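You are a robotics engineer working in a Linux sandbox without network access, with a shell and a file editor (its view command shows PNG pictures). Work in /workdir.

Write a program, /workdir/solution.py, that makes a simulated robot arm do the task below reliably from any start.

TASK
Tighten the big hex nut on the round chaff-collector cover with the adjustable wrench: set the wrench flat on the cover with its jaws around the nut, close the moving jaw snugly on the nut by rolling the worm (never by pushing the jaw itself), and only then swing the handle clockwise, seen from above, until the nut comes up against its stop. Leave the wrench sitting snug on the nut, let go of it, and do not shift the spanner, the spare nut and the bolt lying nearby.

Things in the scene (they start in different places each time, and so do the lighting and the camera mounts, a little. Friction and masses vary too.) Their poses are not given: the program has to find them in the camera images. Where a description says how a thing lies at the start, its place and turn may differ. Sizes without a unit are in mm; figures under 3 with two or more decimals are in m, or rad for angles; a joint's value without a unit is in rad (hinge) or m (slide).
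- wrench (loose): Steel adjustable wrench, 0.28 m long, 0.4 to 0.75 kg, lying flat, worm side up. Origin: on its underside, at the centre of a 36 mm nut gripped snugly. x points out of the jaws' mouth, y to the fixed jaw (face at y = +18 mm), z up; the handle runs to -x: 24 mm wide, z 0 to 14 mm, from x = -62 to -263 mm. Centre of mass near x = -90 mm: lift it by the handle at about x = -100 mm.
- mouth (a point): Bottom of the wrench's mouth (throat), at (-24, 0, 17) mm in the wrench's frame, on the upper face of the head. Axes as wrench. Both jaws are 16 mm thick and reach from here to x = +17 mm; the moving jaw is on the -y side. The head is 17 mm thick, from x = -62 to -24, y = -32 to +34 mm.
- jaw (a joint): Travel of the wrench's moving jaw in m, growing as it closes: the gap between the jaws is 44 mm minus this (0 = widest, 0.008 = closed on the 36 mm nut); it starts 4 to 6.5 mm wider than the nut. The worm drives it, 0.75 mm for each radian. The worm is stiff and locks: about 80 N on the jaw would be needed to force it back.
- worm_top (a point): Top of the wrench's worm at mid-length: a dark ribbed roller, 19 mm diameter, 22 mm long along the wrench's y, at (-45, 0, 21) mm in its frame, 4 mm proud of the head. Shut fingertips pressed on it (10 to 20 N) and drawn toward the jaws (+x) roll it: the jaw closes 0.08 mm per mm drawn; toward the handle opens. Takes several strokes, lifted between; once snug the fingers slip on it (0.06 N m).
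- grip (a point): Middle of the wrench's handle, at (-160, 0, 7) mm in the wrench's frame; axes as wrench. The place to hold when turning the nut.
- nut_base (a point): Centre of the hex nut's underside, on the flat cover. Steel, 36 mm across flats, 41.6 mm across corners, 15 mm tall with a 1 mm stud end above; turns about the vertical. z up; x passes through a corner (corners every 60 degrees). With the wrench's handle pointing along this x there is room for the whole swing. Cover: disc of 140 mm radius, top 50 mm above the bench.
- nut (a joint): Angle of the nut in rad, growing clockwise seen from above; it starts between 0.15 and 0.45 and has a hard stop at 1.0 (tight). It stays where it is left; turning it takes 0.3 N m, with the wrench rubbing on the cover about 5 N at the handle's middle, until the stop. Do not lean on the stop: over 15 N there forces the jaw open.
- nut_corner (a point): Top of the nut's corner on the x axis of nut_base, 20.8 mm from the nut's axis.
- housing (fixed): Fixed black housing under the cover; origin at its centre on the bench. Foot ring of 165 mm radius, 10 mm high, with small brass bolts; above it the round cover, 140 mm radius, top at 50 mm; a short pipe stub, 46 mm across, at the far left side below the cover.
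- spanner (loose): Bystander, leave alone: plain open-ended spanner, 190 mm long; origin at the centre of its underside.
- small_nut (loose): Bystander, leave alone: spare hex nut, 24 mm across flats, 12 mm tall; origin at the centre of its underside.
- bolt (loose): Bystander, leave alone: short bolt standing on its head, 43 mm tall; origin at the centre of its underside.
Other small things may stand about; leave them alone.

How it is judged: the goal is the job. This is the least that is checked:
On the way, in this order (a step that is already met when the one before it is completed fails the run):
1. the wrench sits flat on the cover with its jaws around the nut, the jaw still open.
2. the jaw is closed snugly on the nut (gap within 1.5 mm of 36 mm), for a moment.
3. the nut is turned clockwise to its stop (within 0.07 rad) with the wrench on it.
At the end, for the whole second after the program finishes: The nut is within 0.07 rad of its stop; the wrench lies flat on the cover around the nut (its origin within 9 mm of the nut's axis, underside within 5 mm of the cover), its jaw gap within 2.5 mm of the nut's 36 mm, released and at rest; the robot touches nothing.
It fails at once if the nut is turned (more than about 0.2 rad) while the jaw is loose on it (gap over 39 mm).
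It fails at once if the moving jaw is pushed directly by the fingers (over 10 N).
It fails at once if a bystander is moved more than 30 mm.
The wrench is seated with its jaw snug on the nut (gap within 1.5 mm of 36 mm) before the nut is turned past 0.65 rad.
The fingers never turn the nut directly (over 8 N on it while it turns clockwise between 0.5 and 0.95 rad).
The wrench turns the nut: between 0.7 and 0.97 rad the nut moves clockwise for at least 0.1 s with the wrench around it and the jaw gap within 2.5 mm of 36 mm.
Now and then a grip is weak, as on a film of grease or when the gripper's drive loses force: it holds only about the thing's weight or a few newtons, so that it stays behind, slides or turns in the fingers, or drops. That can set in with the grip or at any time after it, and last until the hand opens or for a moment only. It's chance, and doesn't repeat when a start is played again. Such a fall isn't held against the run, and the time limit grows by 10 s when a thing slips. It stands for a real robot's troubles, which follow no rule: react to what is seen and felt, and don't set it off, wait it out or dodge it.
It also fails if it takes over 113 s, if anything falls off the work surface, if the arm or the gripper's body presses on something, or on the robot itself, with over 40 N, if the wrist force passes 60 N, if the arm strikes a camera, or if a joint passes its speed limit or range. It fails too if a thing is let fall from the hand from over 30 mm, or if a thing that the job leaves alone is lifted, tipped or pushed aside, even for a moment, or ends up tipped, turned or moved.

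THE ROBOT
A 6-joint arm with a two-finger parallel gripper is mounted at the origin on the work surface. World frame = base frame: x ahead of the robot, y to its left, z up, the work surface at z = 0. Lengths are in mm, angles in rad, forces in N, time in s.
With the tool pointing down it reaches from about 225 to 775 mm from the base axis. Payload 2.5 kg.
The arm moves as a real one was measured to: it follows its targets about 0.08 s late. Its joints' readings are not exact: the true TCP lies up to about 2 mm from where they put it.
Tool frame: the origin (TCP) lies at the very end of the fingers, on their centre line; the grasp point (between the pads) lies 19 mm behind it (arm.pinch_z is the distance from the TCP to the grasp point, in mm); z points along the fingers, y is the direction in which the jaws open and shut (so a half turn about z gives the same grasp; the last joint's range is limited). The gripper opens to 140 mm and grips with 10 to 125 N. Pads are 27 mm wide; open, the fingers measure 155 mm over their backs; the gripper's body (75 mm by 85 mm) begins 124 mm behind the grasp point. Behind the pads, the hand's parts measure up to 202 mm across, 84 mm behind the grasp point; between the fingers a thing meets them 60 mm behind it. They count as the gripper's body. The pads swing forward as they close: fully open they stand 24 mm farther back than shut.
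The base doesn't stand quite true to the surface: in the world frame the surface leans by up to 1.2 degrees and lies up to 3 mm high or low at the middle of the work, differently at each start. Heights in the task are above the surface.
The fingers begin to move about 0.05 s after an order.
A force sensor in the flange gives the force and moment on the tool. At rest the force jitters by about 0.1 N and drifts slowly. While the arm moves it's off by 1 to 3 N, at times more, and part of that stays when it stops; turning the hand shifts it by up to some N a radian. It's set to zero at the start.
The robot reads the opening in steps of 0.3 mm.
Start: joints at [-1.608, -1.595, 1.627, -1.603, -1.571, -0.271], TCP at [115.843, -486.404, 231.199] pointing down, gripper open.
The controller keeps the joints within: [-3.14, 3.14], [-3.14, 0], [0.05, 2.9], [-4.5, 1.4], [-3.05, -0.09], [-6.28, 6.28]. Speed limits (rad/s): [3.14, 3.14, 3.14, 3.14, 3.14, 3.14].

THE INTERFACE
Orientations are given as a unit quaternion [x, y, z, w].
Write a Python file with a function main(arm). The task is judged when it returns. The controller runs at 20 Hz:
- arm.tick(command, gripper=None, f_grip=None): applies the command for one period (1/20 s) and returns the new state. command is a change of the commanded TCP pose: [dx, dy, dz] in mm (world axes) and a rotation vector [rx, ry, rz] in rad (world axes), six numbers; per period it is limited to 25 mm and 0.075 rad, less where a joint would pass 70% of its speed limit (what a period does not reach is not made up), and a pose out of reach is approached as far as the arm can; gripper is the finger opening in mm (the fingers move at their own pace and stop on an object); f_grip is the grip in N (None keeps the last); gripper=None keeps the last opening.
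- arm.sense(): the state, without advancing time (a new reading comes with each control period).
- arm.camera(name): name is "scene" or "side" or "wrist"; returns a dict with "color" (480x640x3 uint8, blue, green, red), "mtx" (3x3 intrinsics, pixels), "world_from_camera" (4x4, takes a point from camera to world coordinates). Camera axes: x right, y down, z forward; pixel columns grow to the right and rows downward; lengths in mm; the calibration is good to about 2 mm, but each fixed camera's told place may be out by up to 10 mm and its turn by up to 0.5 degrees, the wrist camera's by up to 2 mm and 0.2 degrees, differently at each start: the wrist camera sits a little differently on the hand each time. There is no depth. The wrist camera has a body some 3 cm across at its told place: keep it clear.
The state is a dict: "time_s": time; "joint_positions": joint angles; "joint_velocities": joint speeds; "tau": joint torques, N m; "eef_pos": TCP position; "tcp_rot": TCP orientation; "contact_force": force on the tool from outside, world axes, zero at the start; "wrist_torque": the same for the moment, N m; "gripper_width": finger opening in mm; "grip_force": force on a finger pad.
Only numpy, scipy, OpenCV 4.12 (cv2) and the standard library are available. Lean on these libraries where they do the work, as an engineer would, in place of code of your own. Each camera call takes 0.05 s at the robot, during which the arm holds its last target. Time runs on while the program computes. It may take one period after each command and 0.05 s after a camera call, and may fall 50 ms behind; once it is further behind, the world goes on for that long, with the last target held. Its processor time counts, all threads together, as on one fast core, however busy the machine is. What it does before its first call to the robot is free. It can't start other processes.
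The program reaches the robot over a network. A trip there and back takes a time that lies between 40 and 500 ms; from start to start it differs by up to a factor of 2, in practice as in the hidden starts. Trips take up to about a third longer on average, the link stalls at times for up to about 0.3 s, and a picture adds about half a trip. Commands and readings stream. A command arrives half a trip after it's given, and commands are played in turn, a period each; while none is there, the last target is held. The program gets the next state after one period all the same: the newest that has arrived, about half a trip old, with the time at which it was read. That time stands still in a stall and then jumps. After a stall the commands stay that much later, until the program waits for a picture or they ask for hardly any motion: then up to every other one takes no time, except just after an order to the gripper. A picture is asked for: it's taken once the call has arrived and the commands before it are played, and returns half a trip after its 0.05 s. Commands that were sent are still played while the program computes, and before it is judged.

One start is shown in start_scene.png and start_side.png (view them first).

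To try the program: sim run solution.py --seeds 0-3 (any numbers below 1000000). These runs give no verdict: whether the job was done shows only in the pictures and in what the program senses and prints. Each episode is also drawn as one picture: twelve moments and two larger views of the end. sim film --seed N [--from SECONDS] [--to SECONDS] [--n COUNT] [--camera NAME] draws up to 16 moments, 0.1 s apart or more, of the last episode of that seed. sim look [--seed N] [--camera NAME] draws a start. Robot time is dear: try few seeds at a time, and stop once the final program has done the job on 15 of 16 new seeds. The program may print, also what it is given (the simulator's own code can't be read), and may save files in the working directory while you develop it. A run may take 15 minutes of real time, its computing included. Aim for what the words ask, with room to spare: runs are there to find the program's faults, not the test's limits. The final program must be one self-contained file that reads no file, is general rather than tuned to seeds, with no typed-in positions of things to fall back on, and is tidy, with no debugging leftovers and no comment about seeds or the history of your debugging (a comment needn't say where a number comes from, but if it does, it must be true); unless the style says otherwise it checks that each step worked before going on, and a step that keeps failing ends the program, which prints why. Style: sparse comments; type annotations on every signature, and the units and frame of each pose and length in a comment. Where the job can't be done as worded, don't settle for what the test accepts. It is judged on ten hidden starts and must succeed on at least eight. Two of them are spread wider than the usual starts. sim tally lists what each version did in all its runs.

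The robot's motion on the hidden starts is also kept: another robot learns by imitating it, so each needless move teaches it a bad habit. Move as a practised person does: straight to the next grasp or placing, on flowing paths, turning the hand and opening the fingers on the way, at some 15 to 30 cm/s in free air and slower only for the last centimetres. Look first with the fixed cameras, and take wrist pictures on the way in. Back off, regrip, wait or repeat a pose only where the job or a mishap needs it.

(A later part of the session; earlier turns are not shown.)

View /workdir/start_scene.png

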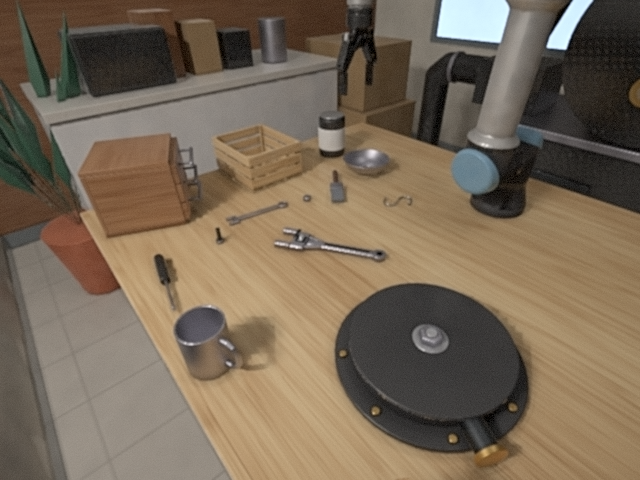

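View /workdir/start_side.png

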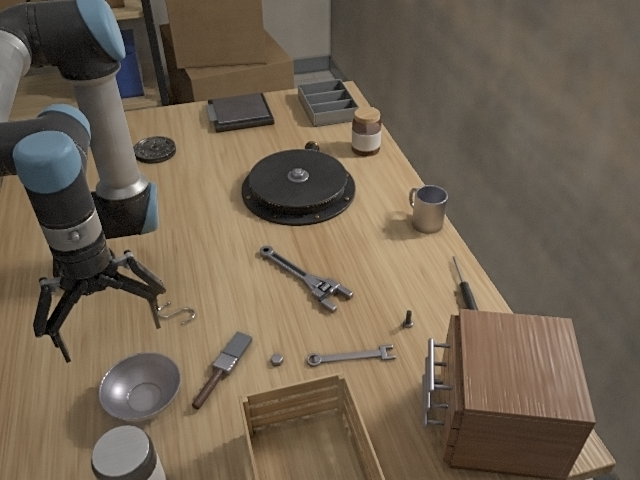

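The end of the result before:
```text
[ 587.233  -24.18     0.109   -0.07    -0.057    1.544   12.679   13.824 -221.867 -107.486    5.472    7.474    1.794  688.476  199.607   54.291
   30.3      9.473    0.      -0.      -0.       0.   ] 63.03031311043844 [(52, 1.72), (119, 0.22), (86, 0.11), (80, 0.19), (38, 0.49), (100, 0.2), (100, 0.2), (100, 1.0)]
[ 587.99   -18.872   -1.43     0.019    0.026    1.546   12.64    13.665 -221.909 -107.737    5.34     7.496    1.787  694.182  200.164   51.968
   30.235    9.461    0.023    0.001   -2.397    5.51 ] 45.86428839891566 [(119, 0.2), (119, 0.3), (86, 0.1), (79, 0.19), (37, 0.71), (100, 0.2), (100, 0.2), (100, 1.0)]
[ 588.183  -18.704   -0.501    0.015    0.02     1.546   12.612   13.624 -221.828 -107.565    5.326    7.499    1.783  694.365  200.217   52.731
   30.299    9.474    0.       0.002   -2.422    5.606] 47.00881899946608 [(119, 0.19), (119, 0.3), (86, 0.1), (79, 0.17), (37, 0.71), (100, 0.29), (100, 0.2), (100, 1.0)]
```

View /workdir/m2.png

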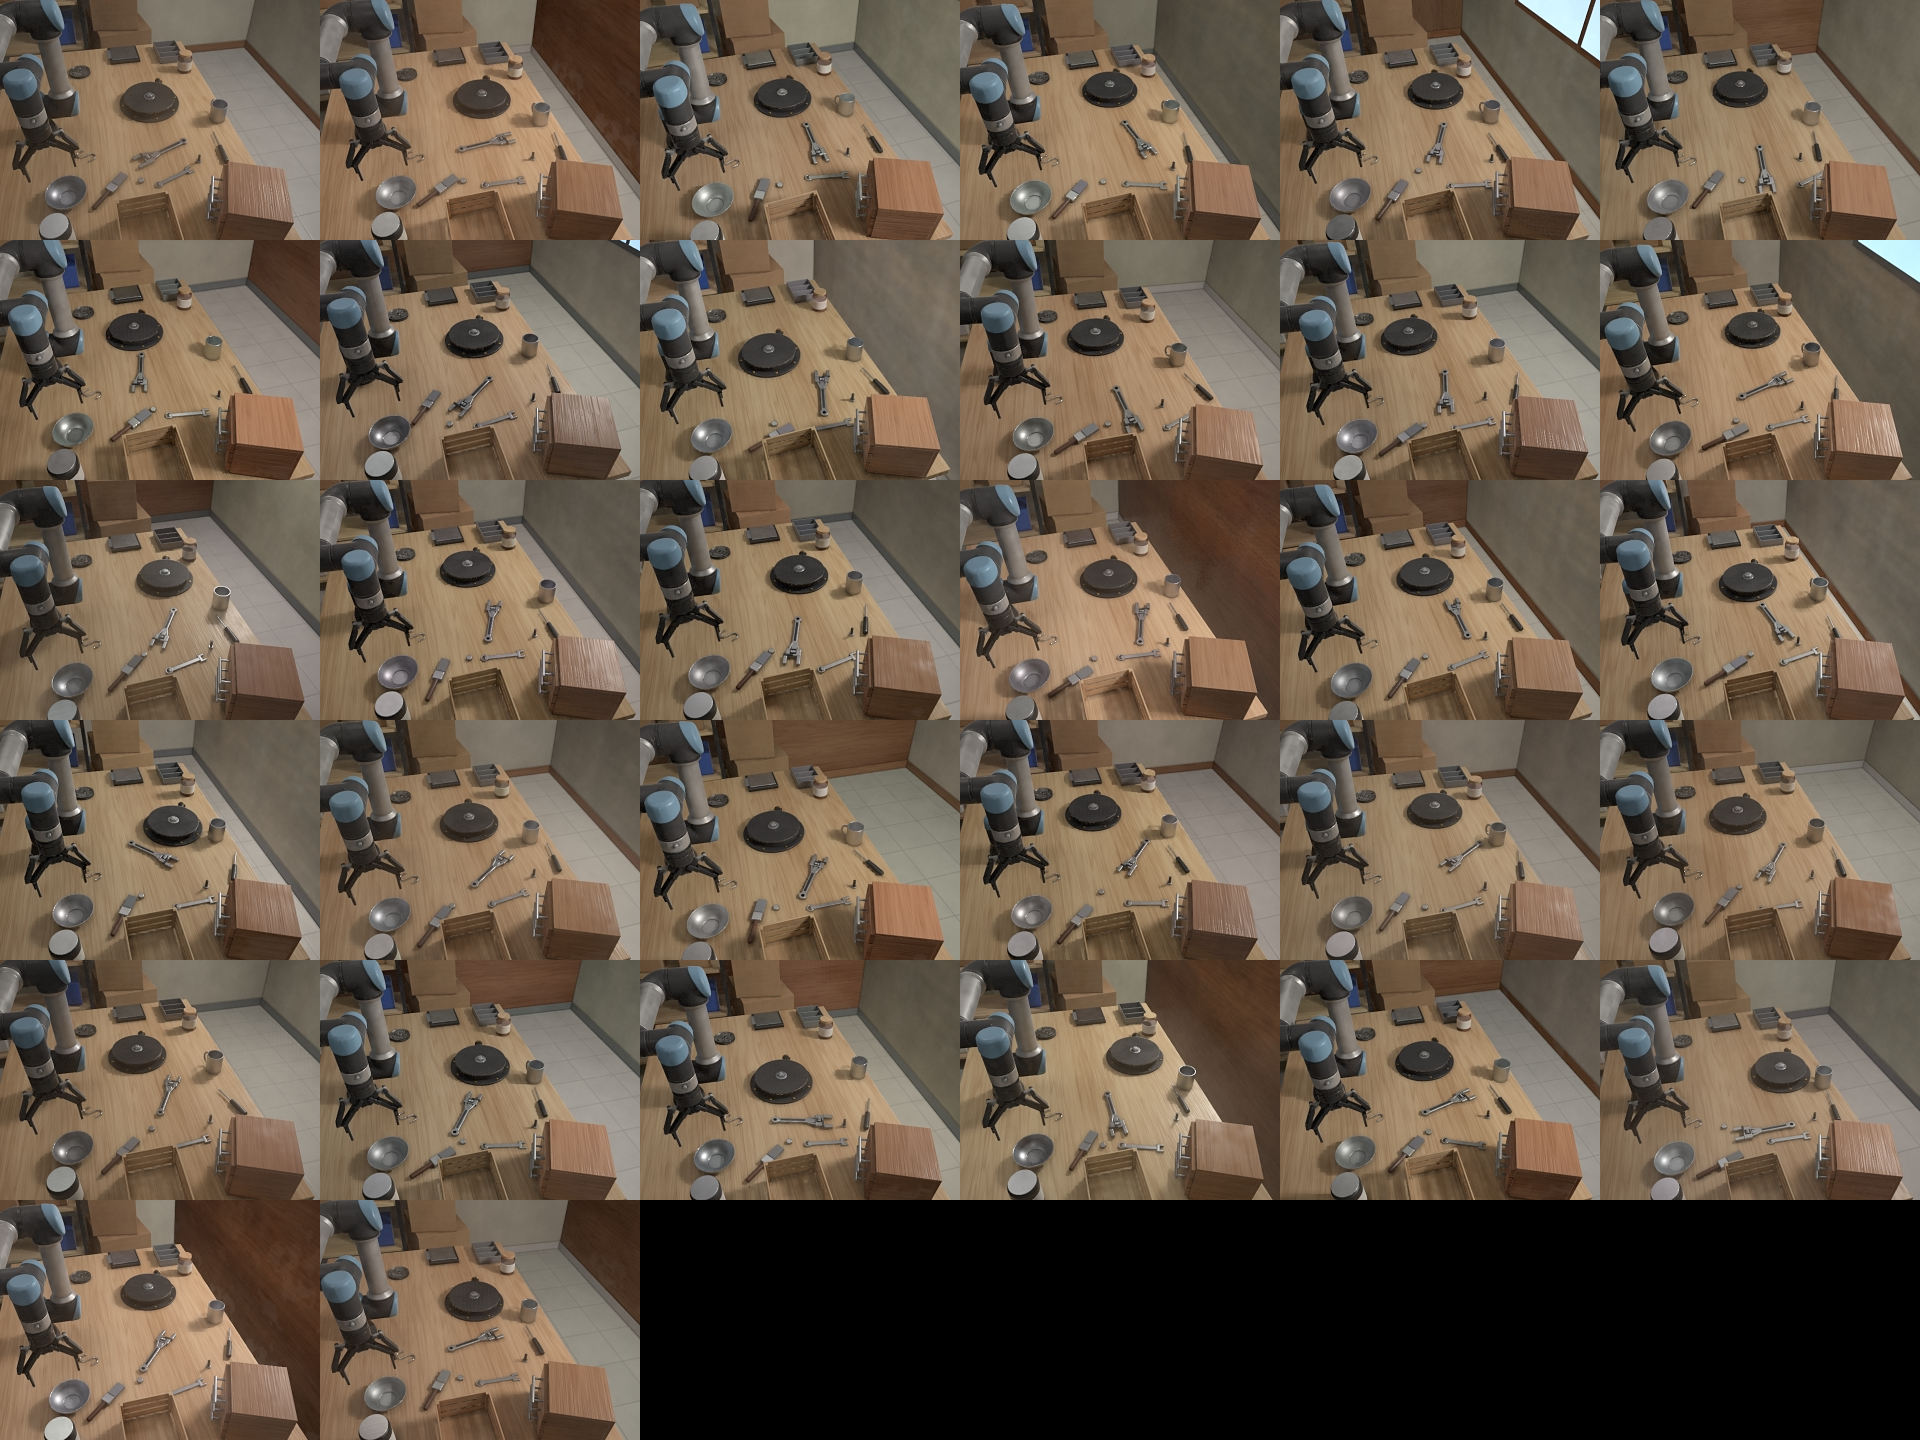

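```bash
cd /workdir; cat > vis.py <<'E'
"""Tighten the cover nut with the adjustable wrench.

Units: mm, rad, N, s. A Pose is [x, y, z, yaw, pitch, roll] (mm, rad; intrinsic
ZYX) in the world frame unless a comment says otherwise. The hand frame is the
tool frame rolled half a turn: origin at the TCP, z up when the fingers point
down, x toward the wrist camera.
"""
from typing import Any, Callable, NamedTuple, Optional, Sequence

import cv2
import numpy as np
from scipy.ndimage import convolve1d, gaussian_filter1d
from scipy.optimize import least_squares
from scipy.spatial.transform import Rotation

Array = np.ndarray
Pose = np.ndarray

cv2.setNumThreads(1)

COVER_Z = 50.0  # mm above the bench
NUT_FLATS = 36.0  # mm
HANDLE_WIDTH = 24.0  # mm
LIFT_X, TURN_X, WORM_X, WORM_Z = -100.0, -160.0, -45.0, 21.0  # mm, wrench frame
SLIDER_Y = 43.6  # mm, wrench frame: the end of the jaw's dark slider is at this less the gap
JAW_PER_DRAW = 0.08  # mm of jaw travel per mm drawn over the worm


class Mishap(Exception):
    """A step did not work."""


# ---------------------------------------------------------------- geometry

def pose(x: float = 0, y: float = 0, z: float = 0, yaw: float = 0, pitch: float = 0) -> Pose:
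    return np.array([x, y, z, yaw, pitch, 0.0])


def rotation(p: Pose) -> Rotation:
    return Rotation.from_euler("ZYX", p[3:6])


def place(p: Pose, points: Array) -> Array:
    """Points (mm) from p's own frame into the frame that p is given in."""
    return points @ rotation(p).as_matrix().T + p[:3]


def compose(a: Pose, b: Pose) -> Pose:
    """World pose of b, which is given in a's frame."""
    return np.r_[place(a, b[:3]), (rotation(a) * rotation(b)).as_euler("ZYX")]


def relative(a: Pose, b: Pose) -> Pose:
    """World pose b expressed in a's frame."""
    back = rotation(a).inv()
    return np.r_[back.apply(b[:3] - a[:3]), (back * rotation(b)).as_euler("ZYX")]


def wrap(angle: float, period: float = 2 * np.pi) -> float:
    return (angle + period / 2) % period - period / 2


# ---------------------------------------------------------------- vision

class View:
    """One calibrated picture."""

    def __init__(self, shot: dict[str, Array]) -> None:
        color = shot["color"].astype(np.float32)
        self.gray = cv2.cvtColor(color, cv2.COLOR_BGR2GRAY)
        self.warmth = (color[..., 2] - color[..., 0]) / (color[..., 2] + color[..., 0] + 20)
        self.mtx = shot["mtx"]
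        self.axes = shot["world_from_camera"][:3, :3]
        self.eye = shot["world_from_camera"][:3, 3]  # mm, world

    def project(self, points: Array) -> Array:
        """Pixels of world points (mm)."""
        rays = (points - self.eye) @ (self.axes @ self.mtx.T)
        return rays[..., :2] / np.maximum(rays[..., 2:], 1.0)

    def plane(self, frame: Pose, xs: Array, ys: Array, z: float) -> Array:
        """Pixels of the grid xs by ys at height z (mm, in frame); rows follow ys."""
        x, y = np.meshgrid(xs, ys)
        return self.project(place(frame, np.dstack([x, y, np.full(x.shape, z)])))


class Wrench(NamedTuple):
    pose: Pose  # world
    gap: float  # mm between the jaws, nan if the slider was not seen
    support: float  # share of the model's edges found in the picture


def sample(image: Array, pixels: Array) -> Array:
    return cv2.remap(image, pixels.astype(np.float32), None, cv2.INTER_LINEAR,
                     borderMode=cv2.BORDER_REPLICATE)


def edge_line(a: Sequence[float], b: Sequence[float], z: float,
              bright: Sequence[float], count: int) -> Array:
    """Rows of [point (mm), direction to the brighter side], in the object's frame."""
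    return np.c_[np.linspace(a, b, count), np.full(count, z), np.tile([*bright, 0], (count, 1))]


def edge_circle(x: float, z: float, radius: float, outward: int, count: int) -> Array:
    """As edge_line, around (x, 0, z); outward is +1 if the outside is brighter, else -1."""
    t = np.linspace(0, 2 * np.pi, count, endpoint=False)
    spokes = np.c_[np.cos(t), np.sin(t), np.zeros(count)]
    return np.c_[[x, 0, z] + radius * spokes, outward * spokes]


# The wrench's dark markings: worm window, handle inlay, end hole (mm, wrench frame).
WRENCH_EDGES = np.vstack(
    [edge_line((-57.6, -11), (-57.6, 11), 17, (-1, 0), 14),
     edge_line((-32.4, 9), (-32.4, 12), 17, (1, 0), 4),
     edge_line((-222, -3), (-222, 3), 14, (-1, 0), 5),
     edge_line((-107.8, -3), (-107.8, 3), 14, (1, 0), 6),
     edge_circle(-246, 14, 7.5, 1, 16)]
    + [edge_line((x, s * 13.6), (x + 3, s * 13.6), 17, (0, s), 4)
       for s in (1, -1) for x in (-56, -37)]
    + [edge_line((-218, s * 5.4), (-112, s * 5.4), 14, (0, s), 18) for s in (1, -1)])
# mm, nut frame
WASHER_EDGES = edge_circle(0, 0, 30.2, -1, 72)
STUD_EDGES = edge_circle(0, 16, 9.5, -1, 30)
FOOT_EDGES = edge_circle(0, -41, 165, 1, 90)

TEXEL = 1.5  # mm
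SKETCH_X, SKETCH_Y = np.arange(-273, 28, TEXEL), np.arange(-48, 49, TEXEL)  # mm, wrench frame


def sketch_wrench() -> tuple[Array, Array]:
    """Masks of the wrench's outline and of its bare steel, seen from above."""
    x, y = np.meshgrid(SKETCH_X, SKETCH_Y)

    def box(x0: float, x1: float, y0: float, y1: float) -> Array:
        return (x >= x0) & (x <= x1) & (y >= y0) & (y <= y1)

    end = np.hypot(x + 246, y)
    neck = box(-100, -62, -25, 25) & (abs(y) < 12 + (x + 100) / 3)
    body = (box(-246, -62, -11, 11) | (end < 16) | neck | box(-62, -24, -31, 33)
            | box(-24, 17, 18, 33) | box(-24, 17, -37, -23))
    dark = (box(-222, -108, -5.4, 5.4) | (end < 7.5) | box(-31, -24, -38, 2)
            | box(-57.5, -32.5, -13.5, 13.5) & ~box(-49, -41, -11, 11))
    return body.astype(np.float32), (body & ~dark).astype(np.float32)


OUTLINE, STEEL = sketch_wrench()


def find_edges(view: View, frame: Pose, edges: Array, reach: float) -> tuple[Array, Array, Array]:
    """Edge pixels within reach (pixels) of the model's, their normals, and which were found."""
    at = view.project(place(frame, edges[:, :3]))
    normal = view.project(place(frame, edges[:, :3] + edges[:, 3:])) - at
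    normal /= np.linalg.norm(normal, axis=1, keepdims=True)
    steps = np.arange(-reach - 2, reach + 2.01, 0.1)
    profile = sample(view.gray, at[:, None] + steps[:, None] * normal[:, None])
    slope = 10 * gaussian_filter1d(profile, 6, order=1)[:, 20:-20]
    peak = slope.argmax(axis=1)
    inside = np.all((at > 5) & (at < np.array(view.gray.shape[::-1]) - 5), axis=1)
    found = inside & (slope.max(axis=1) > 5) & (peak > 0) & (peak < slope.shape[1] - 1)
    return at + steps[20 + peak, None] * normal, normal, found


def fit_edges(view: View, guess: Pose, edges: Array, spread: Sequence[float],
              reaches: Sequence[float] = (4, 2.5, 1.5)) -> tuple[Pose, float]:
    """World pose and share of edges matched; spread is the guess's uncertainty (mm, rad)."""
    def misfit(p: Pose) -> Array:
        return np.sum((view.project(place(p, edges[:, :3])) - seen) * normal, axis=1)[found]

    best = guess
    for reach in reaches:
        seen, normal, found = find_edges(view, best, edges, reach)
        best = least_squares(lambda p: np.r_[misfit(p), (p - guess) / spread], best, x_scale=spread,
                             loss="soft_l1", f_scale=0.5, ftol=1e-3, max_nfev=10).x
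    return best, float(np.sum(abs(misfit(best)) < 0.8) / len(edges))


def match_wrench(view: View, guess: Pose, turns: Sequence[float]) -> tuple[float, Pose]:
    """Score and world pose of the best likeness within 24 mm of guess, turned by one of turns."""
    margin = 16
    xs = SKETCH_X[0] + TEXEL * np.arange(-margin, len(SKETCH_X) + margin)
    ys = SKETCH_Y[0] + TEXEL * np.arange(-margin, len(SKETCH_Y) + margin)
    results = []
    for turn in turns:
        frame = compose(compose(guess, pose(TURN_X, yaw=turn)), pose(-TURN_X))
        pixels = view.plane(frame, xs, ys, 15)
        marks = cv2.matchTemplate(np.sqrt(sample(view.gray, pixels)), STEEL,
                                  cv2.TM_CCOEFF_NORMED, mask=OUTLINE)
        shape = cv2.matchTemplate(-sample(view.warmth, pixels), OUTLINE, cv2.TM_CCOEFF_NORMED)
        _, score, _, at = cv2.minMaxLoc(np.where(abs(marks) <= 1, marks, 0) + shape)
        results.append((score, compose(frame, pose(*(TEXEL * (np.array(at) - margin))))))
    return max(results, key=lambda r: r[0])


def spot_wrench(view: View, height: float) -> tuple[float, Pose]:
    """Score and rough world pose of a wrench at about this height (mm, world), by its inlay."""
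    xs, ys = np.arange(100, 950, 2.0), np.arange(-650, 650, 2.0)  # mm, world: the arm's reach
    top = np.log(sample(view.gray, view.plane(pose(), xs, ys, height + 14)) + 10)
    grooves = cv2.morphologyEx(cv2.GaussianBlur(top, (0, 0), 0.8), cv2.MORPH_BLACKHAT,
                               cv2.getStructuringElement(cv2.MORPH_ELLIPSE, (11, 11)))
    inlays = []
    for level in (0.5, 0.35, 0.25, 0.17, 0.11):
        for contour in cv2.findContours((grooves > level).astype(np.uint8), cv2.RETR_LIST,
                                        cv2.CHAIN_APPROX_SIMPLE)[0]:
            (u, v), (a, b), degrees = cv2.minAreaRect(contour)
            if 40 < max(a, b) < 75 and 2.5 < min(a, b) < 9:
                inlay = pose(xs[0] + 2 * u, ys[0] + 2 * v, height, np.radians(degrees + 90 * (b > a)))
                if all(np.linalg.norm((inlay - other)[:2]) > 12 for other in inlays):
                    inlays.append(inlay)
    results = [match_wrench(view, compose(inlay + pose(yaw=flip), pose(165)), [0])
               for inlay in inlays[:10] for flip in (0, np.pi)]
    if not results:
        return 0.0, pose()
    return match_wrench(view, max(results, key=lambda r: r[0])[1], [-0.02, 0, 0.02])


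def measure_wrench(view: View, guess: Pose, lean: float = 0.006, rear: float = -270) -> Wrench:
    """Fit the markings ahead of x = rear (mm, wrench frame); lean is the tilt's uncertainty."""
    edges = WRENCH_EDGES[WRENCH_EDGES[:, 0] > rear]
    best, support = fit_edges(view, guess, edges, [10, 10, 10, 0.2, lean, min(lean, 0.05)])
    slider = edge_line((-29.8, 4), (-26.5, 4), 17, (0, 1), 7)
    seen, normal, found = find_edges(view, best, slider, 10)
    at = view.project(place(best, slider[:, :3]))
    per_mm = np.linalg.norm(view.project(place(best, slider[:, :3] + [0, 1, 0])) - at, axis=1)
    ends = slider[:, 1] + np.sum((seen - at) * normal, axis=1) / per_mm  # mm, wrench frame y
    return Wrench(best, SLIDER_Y - np.median(ends[found]) if found.sum() > 3 else np.nan, support)


def spot_nut(view: View) -> tuple[float, Pose]:
    """Score and rough world pose (no yaw) of the bright nut amid the dark cover."""
    xs, ys = np.arange(0, 1050, 4.0), np.arange(-750, 750, 4.0)  # mm, world
    pixels = view.plane(pose(), xs, ys, COVER_Z + 3)
    radius = 4 * np.hypot(*np.mgrid[-48:49, -48:49])  # mm
    washer = (radius < 30)[28:-28, 28:-28].astype(np.float32)
    scores = cv2.matchTemplate(-sample(view.warmth, pixels), (radius < 155).astype(np.float32),
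                               cv2.TM_CCOEFF_NORMED)
    scores += cv2.matchTemplate(sample(view.gray, pixels)[28:-28, 28:-28], washer,
                                cv2.TM_CCOEFF_NORMED)
    _, score, _, (u, v) = cv2.minMaxLoc(scores)
    return score, pose(xs[u + 48], ys[v + 48], COVER_Z)


def corner_yaw(view: View, nut: Pose, turns: Array) -> float:
    """World yaw of a corner of the nut: its present yaw plus the best of turns."""
    out, along = np.meshgrid(np.arange(14.5, 19.3, 0.25), np.linspace(-7.5, 7.5, 16))  # mm
    sides = (turns[:, None] + np.arange(6) * np.pi / 3).reshape(-1, 1)
    spots = np.exp(1j * sides) * (out + 1j * along).ravel()
    points = np.dstack([spots.real, spots.imag, np.full(spots.shape, 14.5)])  # mm, nut frame
    shades = sample(view.gray, view.project(place(nut, points))).reshape(-1, 6, *out.shape)
    sharpness = np.linalg.norm(np.diff(shades.mean(axis=2)), axis=2).sum(axis=1)
    return nut[3] + turns[gaussian_filter1d(sharpness, 2, mode="nearest").argmax()]


def measure_bare_nut(view: View, guess: Pose) -> Pose:
    """World pose of the nut from a wrist picture that shows its whole washer."""
    span = np.arange(-80, 81.0)  # mm, guess's frame
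    disc = (np.hypot(*np.mgrid[-42:43, -42:43]) < 30).astype(np.float32)
    scores = cv2.matchTemplate(sample(view.gray, view.plane(guess, span, span, 0)), disc,
                               cv2.TM_CCOEFF_NORMED)
    u, v = cv2.minMaxLoc(scores)[3]
    nut, support = fit_edges(view, compose(guess, pose(span[u + 42], span[v + 42])), WASHER_EDGES,
                             [10, 10, 10, 1e-4, 1e-4, 1e-4])
    if support < 0.5:
        raise Mishap("the wrist camera does not see the nut")
    return pose(*nut[:3], corner_yaw(view, nut, np.arange(-0.58, 0.58, 0.008)))


def measure_nut_in_jaws(view: View, guess: Pose) -> Pose:
    """World pose of the nut from what shows between the jaws; keeps the guess's height."""
    edges = np.vstack([STUD_EDGES, WASHER_EDGES[WASHER_EDGES[:, 0] > 26]])
    nut, support = fit_edges(view, guess, edges, [10, 10, 0.01, 1e-4, 1e-4, 1e-4], (7, 3, 2))
    if support < 0.45:
        raise Mishap("the nut does not show between the jaws")
    return pose(*nut[:3], guess[3])
E
cat > t1.py <<'E'
from vis import *
import pickle,glob,time
np.set_printoptions(precision=3,suppress=True,linewidth=170)
s,c=pickle.load(open(glob.glob('d/start*')[0],'rb'))
for k in range(8,40):
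    o=[]
    t=time.process_time()
    for n in('side','scene'):
        v=View({**c[n],'color':cv2.imread(f'd/look_{n}_{k}.png')});a,w=spot_wrench(v,0);b,u=spot_nut(v);o.append('%.2f %4d %4d %5.2f | %.2f %4d %4d'%(a,*w[[0,1,3]],b,*u[:2]))
    print(k,'   ||  '.join(o),round(time.process_time()-t,2))
D=[View(c) for s,c in pickle.load(open('d/p1.pkl','rb'))]
for i in (0,1,2,3,4):
    t=time.process_time();a,g=match_wrench(D[i],pose(580,-30,0,1.5),np.arange(-3,4)*.02);print(a,measure_wrench(D[i],g),time.process_time()-t)
for i in(7,8,9):
    n=measure_bare_nut(D[i],pose(680,210,50,.5));print(n,measure_nut_in_jaws(D[i],n),fit_edges(D[i],n,np.vstack([WASHER_EDGES,FOOT_EDGES]),[10,10,10,1e-4,.02,.02]))
E
OMP_NUM_THREADS=1 python3 t1.py
```

```text
8 1.51  588 -165  0.86 | 1.59  580  206   ||  1.45  612 -106  0.90 | 1.71  560  254 0.29
9 1.51  639 -168  0.21 | 1.58  592  110   ||  1.46  646 -142  0.17 | 1.63  588  130 0.25
10 1.49  419 -309 -2.82 | 1.54  564  110   ||  1.30  389 -316 -2.80 | 1.64  536  114 0.24
11 1.55  688 -216  0.08 | 1.57  636  118   ||  1.58  671 -202  0.07 | 1.70  608  130 0.28
12 1.68  601 -343 -1.57 | 1.63  532  158   ||  1.33  596 -290 -1.60 | 1.70  552  206 0.27
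13 1.65  651 -316 -1.35 | 1.57  592  226   ||  1.37  682 -272 -1.24 | 1.60  576  262 0.26
14 1.69  487 -315 -2.00 | 1.47  620  202   ||  1.49  467 -302 -2.01 | 1.51  608  230 0.31
15 1.68  502 -486 -1.67 | 1.53  540  242   ||  1.42  513 -470 -1.65 | 1.61  544  286 0.27
16 1.65  437 -228 -1.81 | 1.53  500  230   ||  1.24  416 -221 -1.71 | 1.60  440  226 0.34
17 1.61  399 -359 -2.44 | 1.51  596  138   ||  1.34  416 -378 -2.40 | 1.69  592  126 0.28
18 1.57  654 -177  1.31 | 1.59  436   26   ||  1.32  668 -153  1.31 | 1.60  436   34 0.31
19 1.64  531 -489 -1.49 | 1.57  500  174   ||  1.20  556 -422 -1.37 | 1.66  452  230 0.34
20 1.65  522 -383 -1.81 | 1.53  464  190   ||  1.48  484 -366 -1.80 | 1.68  408  230 0.28
21 1.60  673 -208  0.29 | 1.48  608  218   ||  1.48  665 -201  0.33 | 1.66  588  242 0.33
22 1.48  496 -347 -2.14 | 1.42  656  126   ||  1.23  496 -259 -2.15 | 1.66  648  202 0.29
23 1.52  642  -93  1.18 | 1.55  580  238   ||  1.36  636  -63  1.17 | 1.68  564  258 0.27
24 1.70  450 -423 -1.92 | 1.56  632  166   ||  1.47  442 -399 -1.91 | 1.70  612  170 0.29
25 1.62  675 -122  1.23 | 1.62  564  142   ||  1.41  690 -107  1.19 | 1.64  584  162 0.23
26 1.66  635  -79  1.57 | 1.56  548  166   ||  1.47  645  -33  1.60 | 1.68  560  218 0.28
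27 1.69  631 -333 -1.36 | 1.46  556  110   ||  1.34  644 -273 -1.33 | 1.67  556  154 0.31
28 1.61  596 -223 -0.83 | 1.54  680   46   ||  1.39  609 -201 -0.75 | 1.60  676   62 0.31
29 1.49  676 -192  0.64 | 1.62  560  106   ||  1.40  684 -131  0.64 | 1.68  560  162 0.24
30 1.66  638 -208  0.98 | 1.60  464   50   ||  1.50  670 -153  0.97 | 1.65  488  114 0.32
31 1.52  546 -275 -2.31 | 1.58  496  222   ||  1.63  559 -264 -2.24 | 1.67  452  230 0.24
32 1.45  563 -249 -2.60 | 1.57  616  210   ||  1.43  531 -220 -2.52 | 1.70  544  254 0.27
33 1.57  532 -312 -2.23 | 1.57  516  186   ||  1.28  512 -267 -2.22 | 1.68  468  202 0.25
34 1.33  650  -57  1.04 | 1.60  516  202   ||  1.54  596  -75  1.03 | 1.71  452  178 0.27
35 1.57  525 -159  0.98 | 1.58  612   66   ||  1.43  531 -143  1.00 | 1.65  612   86 0.28
36 1.51  635 -360 -0.28 | 1.61  488  -42   ||  1.39  667 -295 -0.26 | 1.63  492    6 0.31
37 1.57  491 -386 -1.57 | 1.48  716  134   ||  1.23  515 -352 -1.49 | 1.69  688  150 0.24
38 1.55  692 -190  0.29 | 1.57  540  126   ||  1.48  683 -172  0.28 | 1.60  500  142 0.27
39 1.55  396 -377  3.12 | 1.57  700  -22   ||  1.44  426 -334 -3.12 | 1.60  712   34 0.26
1.6942496299743652 Wrench(pose=array([583.876, -22.03 ,   1.596,   1.545,   0.002,   0.   ]), gap=np.float64(42.16768280897841), support=1.0) 0.05382965100000092
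1.667644739151001 Wrench(pose=array([585.406, -24.076,   0.939,   1.547,   0.003,  -0.   ]), gap=np.float64(41.9116809398641), support=1.0) 0.05504386199999978
1.6704671382904053 Wrench(pose=array([585.52 , -24.008,   1.239,   1.546,   0.003,   0.   ]), gap=np.float64(41.90823274718682), support=1.0) 0.052353860000000196
1.3822534084320068 Wrench(pose=array([585.845, -23.949,   0.576,   1.546,  -0.007,   0.   ]), gap=np.float64(41.819602007887575), support=0.7835051546391752) 0.05409149199999952
1.3217434883117676 Wrench(pose=array([586.071, -23.798,   1.869,   1.546,  -0.01 ,   0.   ]), gap=np.float64(41.792355963236226), support=0.711340206185567) 0.05538379299999896
[688.24  199.838  55.216   0.264   0.      0.   ] [688.327 199.605  55.216   0.264   0.      0.   ] (array([688.267, 199.845,  54.812,   0.264,   0.003,   0.013]), 0.7716049382716049)
[688.352 199.84   54.773   0.264   0.      0.   ] [688.443 199.563  54.773   0.264   0.      0.   ] (array([688.357, 199.763,  54.946,   0.264,   0.002,   0.014]), 0.7160493827160493)
[688.88  198.961  54.441   0.264   0.      0.   ] [689.041 198.728  54.441   0.264   0.      0.   ] (array([688.965, 198.91 ,  54.991,   0.264,   0.004,   0.014]), 0.7345679012345679)
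```

```bash
cd /workdir; python3 - <<'E'
s=open('vis.py').read()
s=s.replace('''def corner_yaw(view: View, nut: Pose, turns: Array) -> float:
    """World yaw of a corner of the nut: its present yaw plus the best of turns."""
''','''def align_to_corner(view: View, nut: Pose) -> Pose:
    """The nut's world pose turned so that its x passes through the nearest corner."""
    turns = np.arange(-0.58, 0.58, 0.008)
''').replace('''return nut[3] + turns[gaussian_filter1d(sharpness, 2, mode="nearest").argmax()]''','''return compose(nut, pose(yaw=turns[gaussian_filter1d(sharpness, 2).argmax()]))''')
s=s.replace('''    return pose(*nut[:3], corner_yaw(view, nut, np.arange(-0.58, 0.58, 0.008)))''','''    nut, _ = fit_edges(view, nut, np.vstack([WASHER_EDGES, FOOT_EDGES]), [10, 10, 10, 1e-4, 0.01, 0.01])
    nut[4:] = np.clip(nut[4:], -0.022, 0.022)
    return align_to_corner(view, nut)''').replace("    return pose(*nut[:3], guess[3])","    return nut")
s=s.replace('''def spot_nut(''','''def locate_wrench(view: View, guess: Pose) -> Wrench:
    """The wrench in a wrist picture: near guess (world), or else lying or leaning anywhere."""
    wrench = measure_wrench(view, match_wrench(view, guess, 0.025 * np.arange(-2, 3))[1])
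    if wrench.support > 0.8:
        return wrench
    inlay = compose(spot_wrench(view, COVER_Z / 2)[1], pose(-165, 0, 14))
    results = []
    for height in (16, 32, 48, 64):  # mm, world
        centre = view.eye + (inlay[:3] - view.eye) * (height - view.eye[2]) / (inlay[2] - view.eye[2])
        for pitch in (-0.36, -0.18, 0, 0.18, 0.36):
            lying = compose(pose(*centre, inlay[3], pitch), pose(165, 0, -14))
            results.append(match_wrench(view, lying, [-0.03, 0, 0.03]))
    results.sort(key=lambda r: -r[0])
    fits = [measure_wrench(view, lying, lean=0.2) for _, lying in results[:4]]
    wrench = max([wrench, *fits], key=lambda w: w.support)
    if wrench.support < 0.6:
        raise Mishap("the wrist camera does not see the wrench")
    return wrench


def spot_nut(''')
open('vis.py','w').write(s)
E
cat > ctl.py <<'E'


# ---------------------------------------------------------------- motion

PERIOD = 0.05  # s
FREE, NEAR, CREEP = 280.0, 80.0, 5.0  # mm/s
TURN_RATE = 1.35  # rad/s
FLIP = Rotation.from_euler("x", np.pi)


class Leg(NamedTuple):
    goal: Pose  # hand, world
    speed: float  # mm/s
    opening: Optional[float] = None  # mm, ordered as the leg begins


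class Hand:
    """Streams hand poses to the arm and keeps the newest reading."""

    def __init__(self, arm: Any) -> None:
        self.arm = arm
        self.state = arm.sense()
        self.stale = 0  # periods without a new reading
        turn = Rotation.from_quat(self.state["tcp_rot"]) * FLIP
        self.target = np.r_[self.state["eef_pos"], turn.as_euler("ZYX")]  # world
        self.zero_yaw = self.target[3]  # world yaw at which the force sensor was zeroed

    @property
    def width(self) -> float:
        return self.state["gripper_width"]  # mm

    @property
    def force(self) -> Array:
        return np.array(self.state["contact_force"])  # N, world

    def step(self, goal: Pose, opening: Optional[float] = None, grip: Optional[float] = None) -> None:
        turn = (rotation(goal) * rotation(self.target).inv()).as_rotvec()
        state = self.arm.tick(np.r_[goal[:3] - self.target[:3], turn], gripper=opening, f_grip=grip)
        self.stale = self.stale + 1 if state["time_s"] == self.state["time_s"] else 0
        self.state, self.target = state, goal.copy()

    def hold(self, periods: int) -> None:
        for _ in range(periods):
            self.step(self.target)
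        while self.stale:
            self.step(self.target)

    def move(self, *legs: Leg, blend: int = 9, until: Optional[Callable[[], bool]] = None) -> bool:
        """Flow through the legs, rounding corners over blend periods; True if until stopped it."""
        path, openings = [self.target], {}
        for leg in legs:
            change = leg.goal - path[-1]
            seconds = max(np.linalg.norm(change[:3]) / leg.speed, np.linalg.norm(change[3:]) / TURN_RATE)
            openings[len(path) - 1 + blend // 2] = leg.opening
            path.extend(np.linspace(path[-1], leg.goal, int(seconds / PERIOD) + 2)[1:])
        window = np.hanning(blend + 2)[1:-1]
        changes = np.pad(np.diff(path, axis=0), ((blend // 2, blend // 2), (0, 0)))
        for i, change in enumerate(convolve1d(changes, window / window.sum(), axis=0, mode="constant")):
            self.step(self.target + change, openings.get(i))
            if until and until():
                while np.linalg.norm(change[:2]) > 3:
                    change = change / 2
                    self.step(self.target + change)
                return True
        return False

    def touch_down(self, floor: float, force: float) -> bool:
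        """Creep down until the upward force passes force (N); False at floor (mm, world z)."""
        while self.force[2] < force:
            if self.target[2] < floor:
                return False
            self.step(self.target - pose(z=CREEP * PERIOD * (self.stale < 2)))
        return True

    def work_fingers(self, opening: float, grip: float, done: Callable[[], bool]) -> None:
        self.step(self.target, opening, grip)
        for _ in range(30):
            if done():
                return
            self.hold(1)

    def grasp(self, grip: float) -> None:
        self.work_fingers(0, grip, lambda: self.width < HANDLE_WIDTH + 3)
        self.hold(3)
        if not self.holds_handle():
            raise Mishap(f"the fingers closed to {self.width:.0f} mm, not on the handle")

    def release(self, opening: float) -> None:
        self.work_fingers(opening, 40, lambda: self.width > HANDLE_WIDTH + 6)

    def holds_handle(self) -> bool:
        return abs(self.width - HANDLE_WIDTH) < 4

    def look(self, camera: str = "wrist") -> View:
        return View(self.arm.camera(camera))


# ---------------------------------------------------------------- the job

TRIES = 4
OPEN, WIDE = 46.0, 80.0  # mm between the fingers: round the handle, and for a clear view
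TIP_Z = 4.0  # mm, wrench frame: the fingertips on the handle
CARRY_Z = 135.0  # mm, world: the wrench clears the things on the bench
HOVER_Z = 25.0  # mm, nut frame: the wrench clears the nut
CARRY_GRIP, TURN_GRIP = 90.0, 25.0  # N
PRESS = 14.0  # N on the worm
STIFFNESS = 17.0  # N/mm, of the arm pressing down
STROKE = 24.0  # mm


def survey(hand: Hand) -> tuple[Pose, Pose]:
    """Rough world poses of the wrench and the nut from a fixed camera."""
    for camera in ("side", "scene"):
        view = hand.look(camera)
        (wrench_score, wrench), (nut_score, nut) = spot_wrench(view, 0), spot_nut(view)
        if min(wrench_score, nut_score) > 1.05:
            return wrench, nut
    raise Mishap("the fixed cameras do not show both the wrench and the nut")


def search_wrench(hand: Hand, nut: Pose) -> Pose:
    """Let go, rise clear and find the wrench again; returns its rough world pose."""
    hand.release(OPEN)
    if hand.target[2] < CARRY_Z - 20:
        hand.move(Leg(hand.target + pose(z=20), NEAR),
                  Leg(pose(*hand.target[:2], CARRY_Z, hand.target[3]), FREE))
    results = []
    for camera in ("wrist", "side", "scene"):
        view = hand.look(camera)
        score, wrench = spot_wrench(view, COVER_Z)
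        if np.linalg.norm(compose(wrench, pose(LIFT_X))[:2] - nut[:2]) > 140:
            score, wrench = spot_wrench(view, 0)
        results.append((score, wrench))
        if score > 1.2:
            break
    score, wrench = max(results, key=lambda r: r[0])
    if score < 0.55:
        raise Mishap("no camera shows the wrench lying worm side up")
    return wrench


def pick_up(hand: Hand, guess: Pose) -> Pose:
    """Grasp the wrench lying near guess (world); returns its pose in the hand frame."""
    above = pose(*compose(guess, pose(LIFT_X - 10, 0, CARRY_Z))[:4])
    hand.move(Leg(above, FREE, WIDE))
    wrench = locate_wrench(hand.look(), guess).pose
    grasp = compose(wrench, pose(LIFT_X, 0, TIP_Z))
    grasp[3:] = above[3] + wrap(grasp[3] - above[3]), grasp[4] * (abs(grasp[4]) > 0.04), 0
    free = hand.force[2]
    entry = np.r_[place(grasp, np.array([0, 0, 28])), grasp[3:]]
    if hand.move(Leg(entry, FREE, OPEN), Leg(grasp, NEAR), until=lambda: hand.force[2] > free + 10):
        raise Mishap("the fingers met something on the way to the handle")
    hand.grasp(CARRY_GRIP)
    held = relative(grasp, wrench)
    return pose(held[0], 0, held[2], 0, held[4])  # the pads centre and square the handle


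def roomy_yaw(nut: Pose) -> float:
    """World yaw of the wrench whose handle swings between the nut and the robot, within reach."""
    reach = np.hypot(*nut[:2])  # mm from the base axis
    return np.arctan2(nut[1], nut[0]) + (0.35 if reach > 395 else 1.75)


def put_back(hand: Hand, site: Pose) -> None:
    """Lay a wrench that has shifted in the fingers down at site (hand, world)."""
    above = np.r_[site[:2], CARRY_Z + 20, site[3:]]
    if hand.move(Leg(np.r_[hand.target[:2], above[2], hand.target[3:]], FREE), Leg(above, FREE),
                 until=lambda: not hand.holds_handle()):
        return
    loaded = hand.force[2]
    hand.step(hand.target, grip=TURN_GRIP)  # light enough for the wrench to swivel flat
    hand.move(Leg(site + pose(z=50), FREE), Leg(site + pose(z=14), NEAR / 2),
              until=lambda: hand.force[2] > loaded + 15)
    hand.touch_down(site[2], loaded + 12)


def seat(hand: Hand, held: Pose, nut: Pose) -> Pose:
    """Lower the held wrench (pose in the hand frame) round the nut; returns its world pose.

    Refines nut (world) in place."""
    def carry(*legs: Leg) -> None:
        if hand.move(*legs, until=lambda: not hand.holds_handle()):
            raise Mishap("the wrench slipped out of the fingers")

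    def check_grip(view: View) -> tuple[Pose, float]:
        wrench = measure_wrench(view, compose(hand.target, held), lean=0.015, rear=-170)
        now = relative(hand.target, wrench.pose)
        if wrench.support < 0.55 or abs(now[4]) > 0.1 or not 37 < wrench.gap < 45:
            raise Mishap("the wrench shifted in the fingers")
        return now, wrench.gap

    def hand_at(height: float) -> Pose:
        """World pose of the hand with the gap centred on the nut, height (mm) over the cover."""
        wrench = compose(nut, pose(-1, (gap - NUT_FLATS) / 2, height))
        return compose(wrench, relative(pose(*held[:5]), pose()))

    # The first look is from beside the nut, where the jaws do not hide it.
    nut[3:] = roomy_yaw(nut), 0, 0
    side = np.copysign(85, relative(nut, hand.target)[1])  # mm, nut frame
    lookout = pose(*compose(nut, pose(LIFT_X + 25, side))[:2], CARRY_Z, nut[3])
    carry(Leg(hand.target + pose(z=15), NEAR * 1.5),
          Leg(pose(*hand.target[:2], CARRY_Z, hand.target[3]), FREE), Leg(lookout, FREE))
    view = hand.look()
    held, gap = check_grip(view)
    seen = measure_bare_nut(view, nut)
    nut[:] = compose(seen, pose(yaw=np.pi / 3 * round((nut[3] - seen[3]) / (np.pi / 3))))

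    for _ in range(TRIES):
        carry(Leg(hand_at(HOVER_Z), FREE * 0.7))
        view = hand.look()
        held, gap = check_grip(view)
        nut[:] = measure_nut_in_jaws(view, nut)
        if np.linalg.norm((hand_at(HOVER_Z) - hand.target)[:2]) > 5:
            continue
        loaded = hand.force[2]
        hand.move(Leg(hand_at(19), NEAR / 2), Leg(hand_at(4), NEAR / 3), blend=5,
                  until=lambda: hand.force[2] > loaded + 4)
        if not hand.touch_down(hand_at(-8)[2], loaded + 4):
            raise Mishap("the wrench did not meet the cover")
        if hand.target[2] < hand_at(8)[2]:
            return compose(hand.target, held)
    raise Mishap("the jaws keep landing on the nut")


def on_cover(wrench: Pose, nut: Pose) -> Pose:
    """The wrench's world pose laid flat in the cover's plane."""
    x, y, _, yaw = relative(nut, wrench)[:4]
    return compose(nut, pose(x, y, 0, yaw))


def check_seated(view: View, guess: Pose, nut: Pose) -> Wrench:
    """The wrench near guess (world), provided it lies flat on the cover round the nut."""
    rough = match_wrench(view, on_cover(guess, nut), 0.025 * np.arange(-2, 3))[1]
    wrench = measure_wrench(view, rough, rear=-190)
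    x, y, z = relative(nut, wrench.pose)[:3]  # mm, nut frame
    if wrench.support < 0.5 or np.hypot(x, y) > 8 or abs(z) > 7 or np.isnan(wrench.gap):
        raise Mishap("the wrench does not lie flat round the nut")
    return wrench._replace(pose=on_cover(wrench.pose, nut))


def roll_worm(hand: Hand, wrench: Wrench) -> None:
    """Stroke the worm toward the jaws with shut fingertips until the gap is taken up."""
    def at(x: float, z: float) -> Pose:
        return compose(wrench.pose, pose(x, 0, z))  # mm, wrench frame

    start = WORM_X - STROKE / 2
    here = relative(wrench.pose, hand.target)
    hand.move(Leg(at(here[0], max(here[2], WORM_Z + 8)), FREE / 2),
              Leg(at(start, WORM_Z + 9), FREE / 2, 0), Leg(at(start, WORM_Z + 4), NEAR / 2), blend=7)
    hand.hold(3)
    free = hand.force
    if not hand.touch_down(at(start, WORM_Z - 7)[2], free[2] + 3):
        raise Mishap("the fingertips did not meet the worm")
    hand.hold(5)
    level = relative(wrench.pose, hand.target)[2] + (hand.force[2] - free[2] - PRESS) / STIFFNESS

    draw = (wrench.gap - NUT_FLATS + 0.4) / JAW_PER_DRAW  # mm
    strokes = int(np.ceil(draw / STROKE))
    end = start + draw / strokes
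    for stroke in range(strokes):
        if stroke:
            hand.move(Leg(at(end, level + 5), NEAR), Leg(at(start, level + 5), FREE / 2),
                      Leg(at(start, level), NEAR / 3), blend=5)
        presses = []
        for x in np.linspace(start, end, int((end - start) / 1.5) + 3):
            hand.step(at(x, level))
            presses.append(hand.force[2] - free[2])
        level += np.clip((np.median(presses[-6:]) - PRESS) / STIFFNESS, -0.4, 1)


def swing(hand: Hand, nut: Pose, free: Array, sure: float) -> None:
    """Turn the held handle clockwise about the nut (world) until the stop is felt."""
    held = relative(nut, hand.target)
    angle = 0.0
    # The sensor's offset turns with the hand.
    phase = np.exp(1j * hand.target[3])
    offset = complex(*free[:2]) / (phase - np.exp(1j * hand.zero_yaw))
    rate = 0.0
    drags = []
    while angle < 1.1:
        drift = offset * (np.exp(1j * hand.target[3]) - phase)
        load = rotation(hand.target).inv().apply(hand.force - free - [drift.real, drift.imag, 0])
        drags.append(load[1])
        if load[1] > 11:
            break
        rate += np.clip((0.3 if angle < sure else 0.06) - rate, -0.05, 0.05)
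        if hand.stale < 2:
            angle += rate * PERIOD
            held[[0, 2]] += 0.005 * load[[0, 2]]
        hand.step(compose(compose(nut, pose(yaw=-angle)), held))
    hand.hold(8)
    print("swing", angle)


def main(arm: Any) -> None:
    hand = Hand(arm)
    guess, nut = survey(hand)
    held = pick_up(hand, guess)
    guess = seat(hand, held, nut)
    hand.release(OPEN)
    wrench = check_seated(hand.look(), guess, nut)
    roll_worm(hand, wrench)
    hand.move(Leg(hand.target + pose(z=12), NEAR), Leg(compose(wrench.pose, pose(TURN_X+15, 0, 55)), FREE, OPEN), blend=7)
    wrench = check_seated(hand.look(), wrench.pose, nut)
    free = hand.force
    hand.move(Leg(compose(wrench.pose, pose(TURN_X, 0, 20)), FREE/2), Leg(compose(wrench.pose, pose(TURN_X, 0, TIP_Z)), NEAR))
    if wrench.gap > 37.2: return
    hand.grasp(TURN_GRIP)
    swing(hand, nut, free, 0.45)
    hand.release(OPEN)
    guess = compose(hand.target, pose(-TURN_X))
    hand.move(Leg(compose(hand.target, pose(z=20)), NEAR), Leg(compose(hand.target, pose(40, z=100)), FREE))
    wrench = check_seated(hand.look(), guess, nut)
E
cat > wrap.py <<'E'

import pickle as _p, time as _t, traceback as _tb
np.set_printoptions(precision=3,suppress=True,linewidth=200,legacy='1.25')
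_L=dict(t=[],pics=[],calls=[])
class _A:
    def __init__(s,a): s.a=a;s.now=0;s.g=None
    def sense(s): return s.a.sense()
    def tick(s,c,gripper=None,f_grip=None):
        if '_inject' in globals(): gripper,f_grip=_inject(s,gripper,f_grip)
        r=s.a.tick(c,gripper=gripper,f_grip=f_grip);s.now=r['time_s'];_L['t'].append((np.array(c),gripper,r,_S[-1]));return r
    def camera(s,n):
        c=s.a.camera(n);_L['pics'].append((n,s.now,c));return c
_S=['']
def _w(n):
    f=globals()[n]
    def g(*a,**k):
        _S.append(n)
        try: r=f(*a,**k)
        finally: _S.pop()
        x=''
        if n=='check_seated': x='rel %s'%relative(a[2],r.pose)[[0,1,3]]
        if n=='seat': x='rel %s w %.1f'%(relative(a[2],r),a[0].width)
        if n!='measure_wrench' or _S[-1]!='locate_wrench': print('%5.1f p%d %s'%(_a.now,len(_L['pics'])-1,n),x or r)
        return r
    globals()[n]=g
for _n in 'survey search_wrench locate_wrench pick_up put_back seat measure_wrench measure_bare_nut measure_nut_in_jaws check_seated roll_worm swing'.split(): _w(_n)
_m=main
def main(arm):
    global _a
    _a=_A(arm)
    try: _m(_a)
    except Exception: print(_tb.format_exc()[-500:])
    finally:
        f='d/run_%d.pkl'%(_t.time()*100%1e7);_p.dump(_L,open(f,'wb'));print(f)
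E
cat > go.sh <<'E'
cat vis.py ctl.py > solution.py; cat solution.py wrap.py $2 > dev.py; sim run dev.py --seeds $1
E
bash go.sh 0
```

```text
seed 0: ran (6.32 s, 0.17 s of it while the program computed)
  peaks (forces smoothed over 0.04 s; joint_speed as a share of its limit): {'wrist_N': 9.1, 'joint_speed': 0.27}
  printed:
      0.0 p0 survey (array([585.191, -19.273,   0.   ,   1.507,   0.   ,   0.   ]), array([688., 202.,  50.,   0.,   0.,   0.]))
      2.9 p1 locate_wrench Wrench(pose=array([585.278, -24.084,   0.908,   1.547,   0.003,  -0.   ]), gap=42.09916956666453, support=1.0)
    line 640, in main
        try: _m(_a)
             ~~^^^^
      File "/workdir/dev.py", line 594, in main
        held = pick_up(hand, guess)
      File "/workdir/dev.py", line 627, in g
        try: r=f(*a,**k)
               ~^^^^^^^^
      File "/workdir/dev.py", line 449, in pick_up
        hand.grasp(CARRY_GRIP)
        ~~~~~~~~~~^^^^^^^^^^^^
      File "/workdir/dev.py", line 382, in grasp
        raise Mishap(f"the fingers closed to {self.width:.0f} mm, not on the handle")
    program.Mishap: the fingers closed to 18 mm, not on the handle
    
    d/run_1736686.pkl
seed 0 drawn, picture: /workdir/pics/film_3_0.png
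1 run
```

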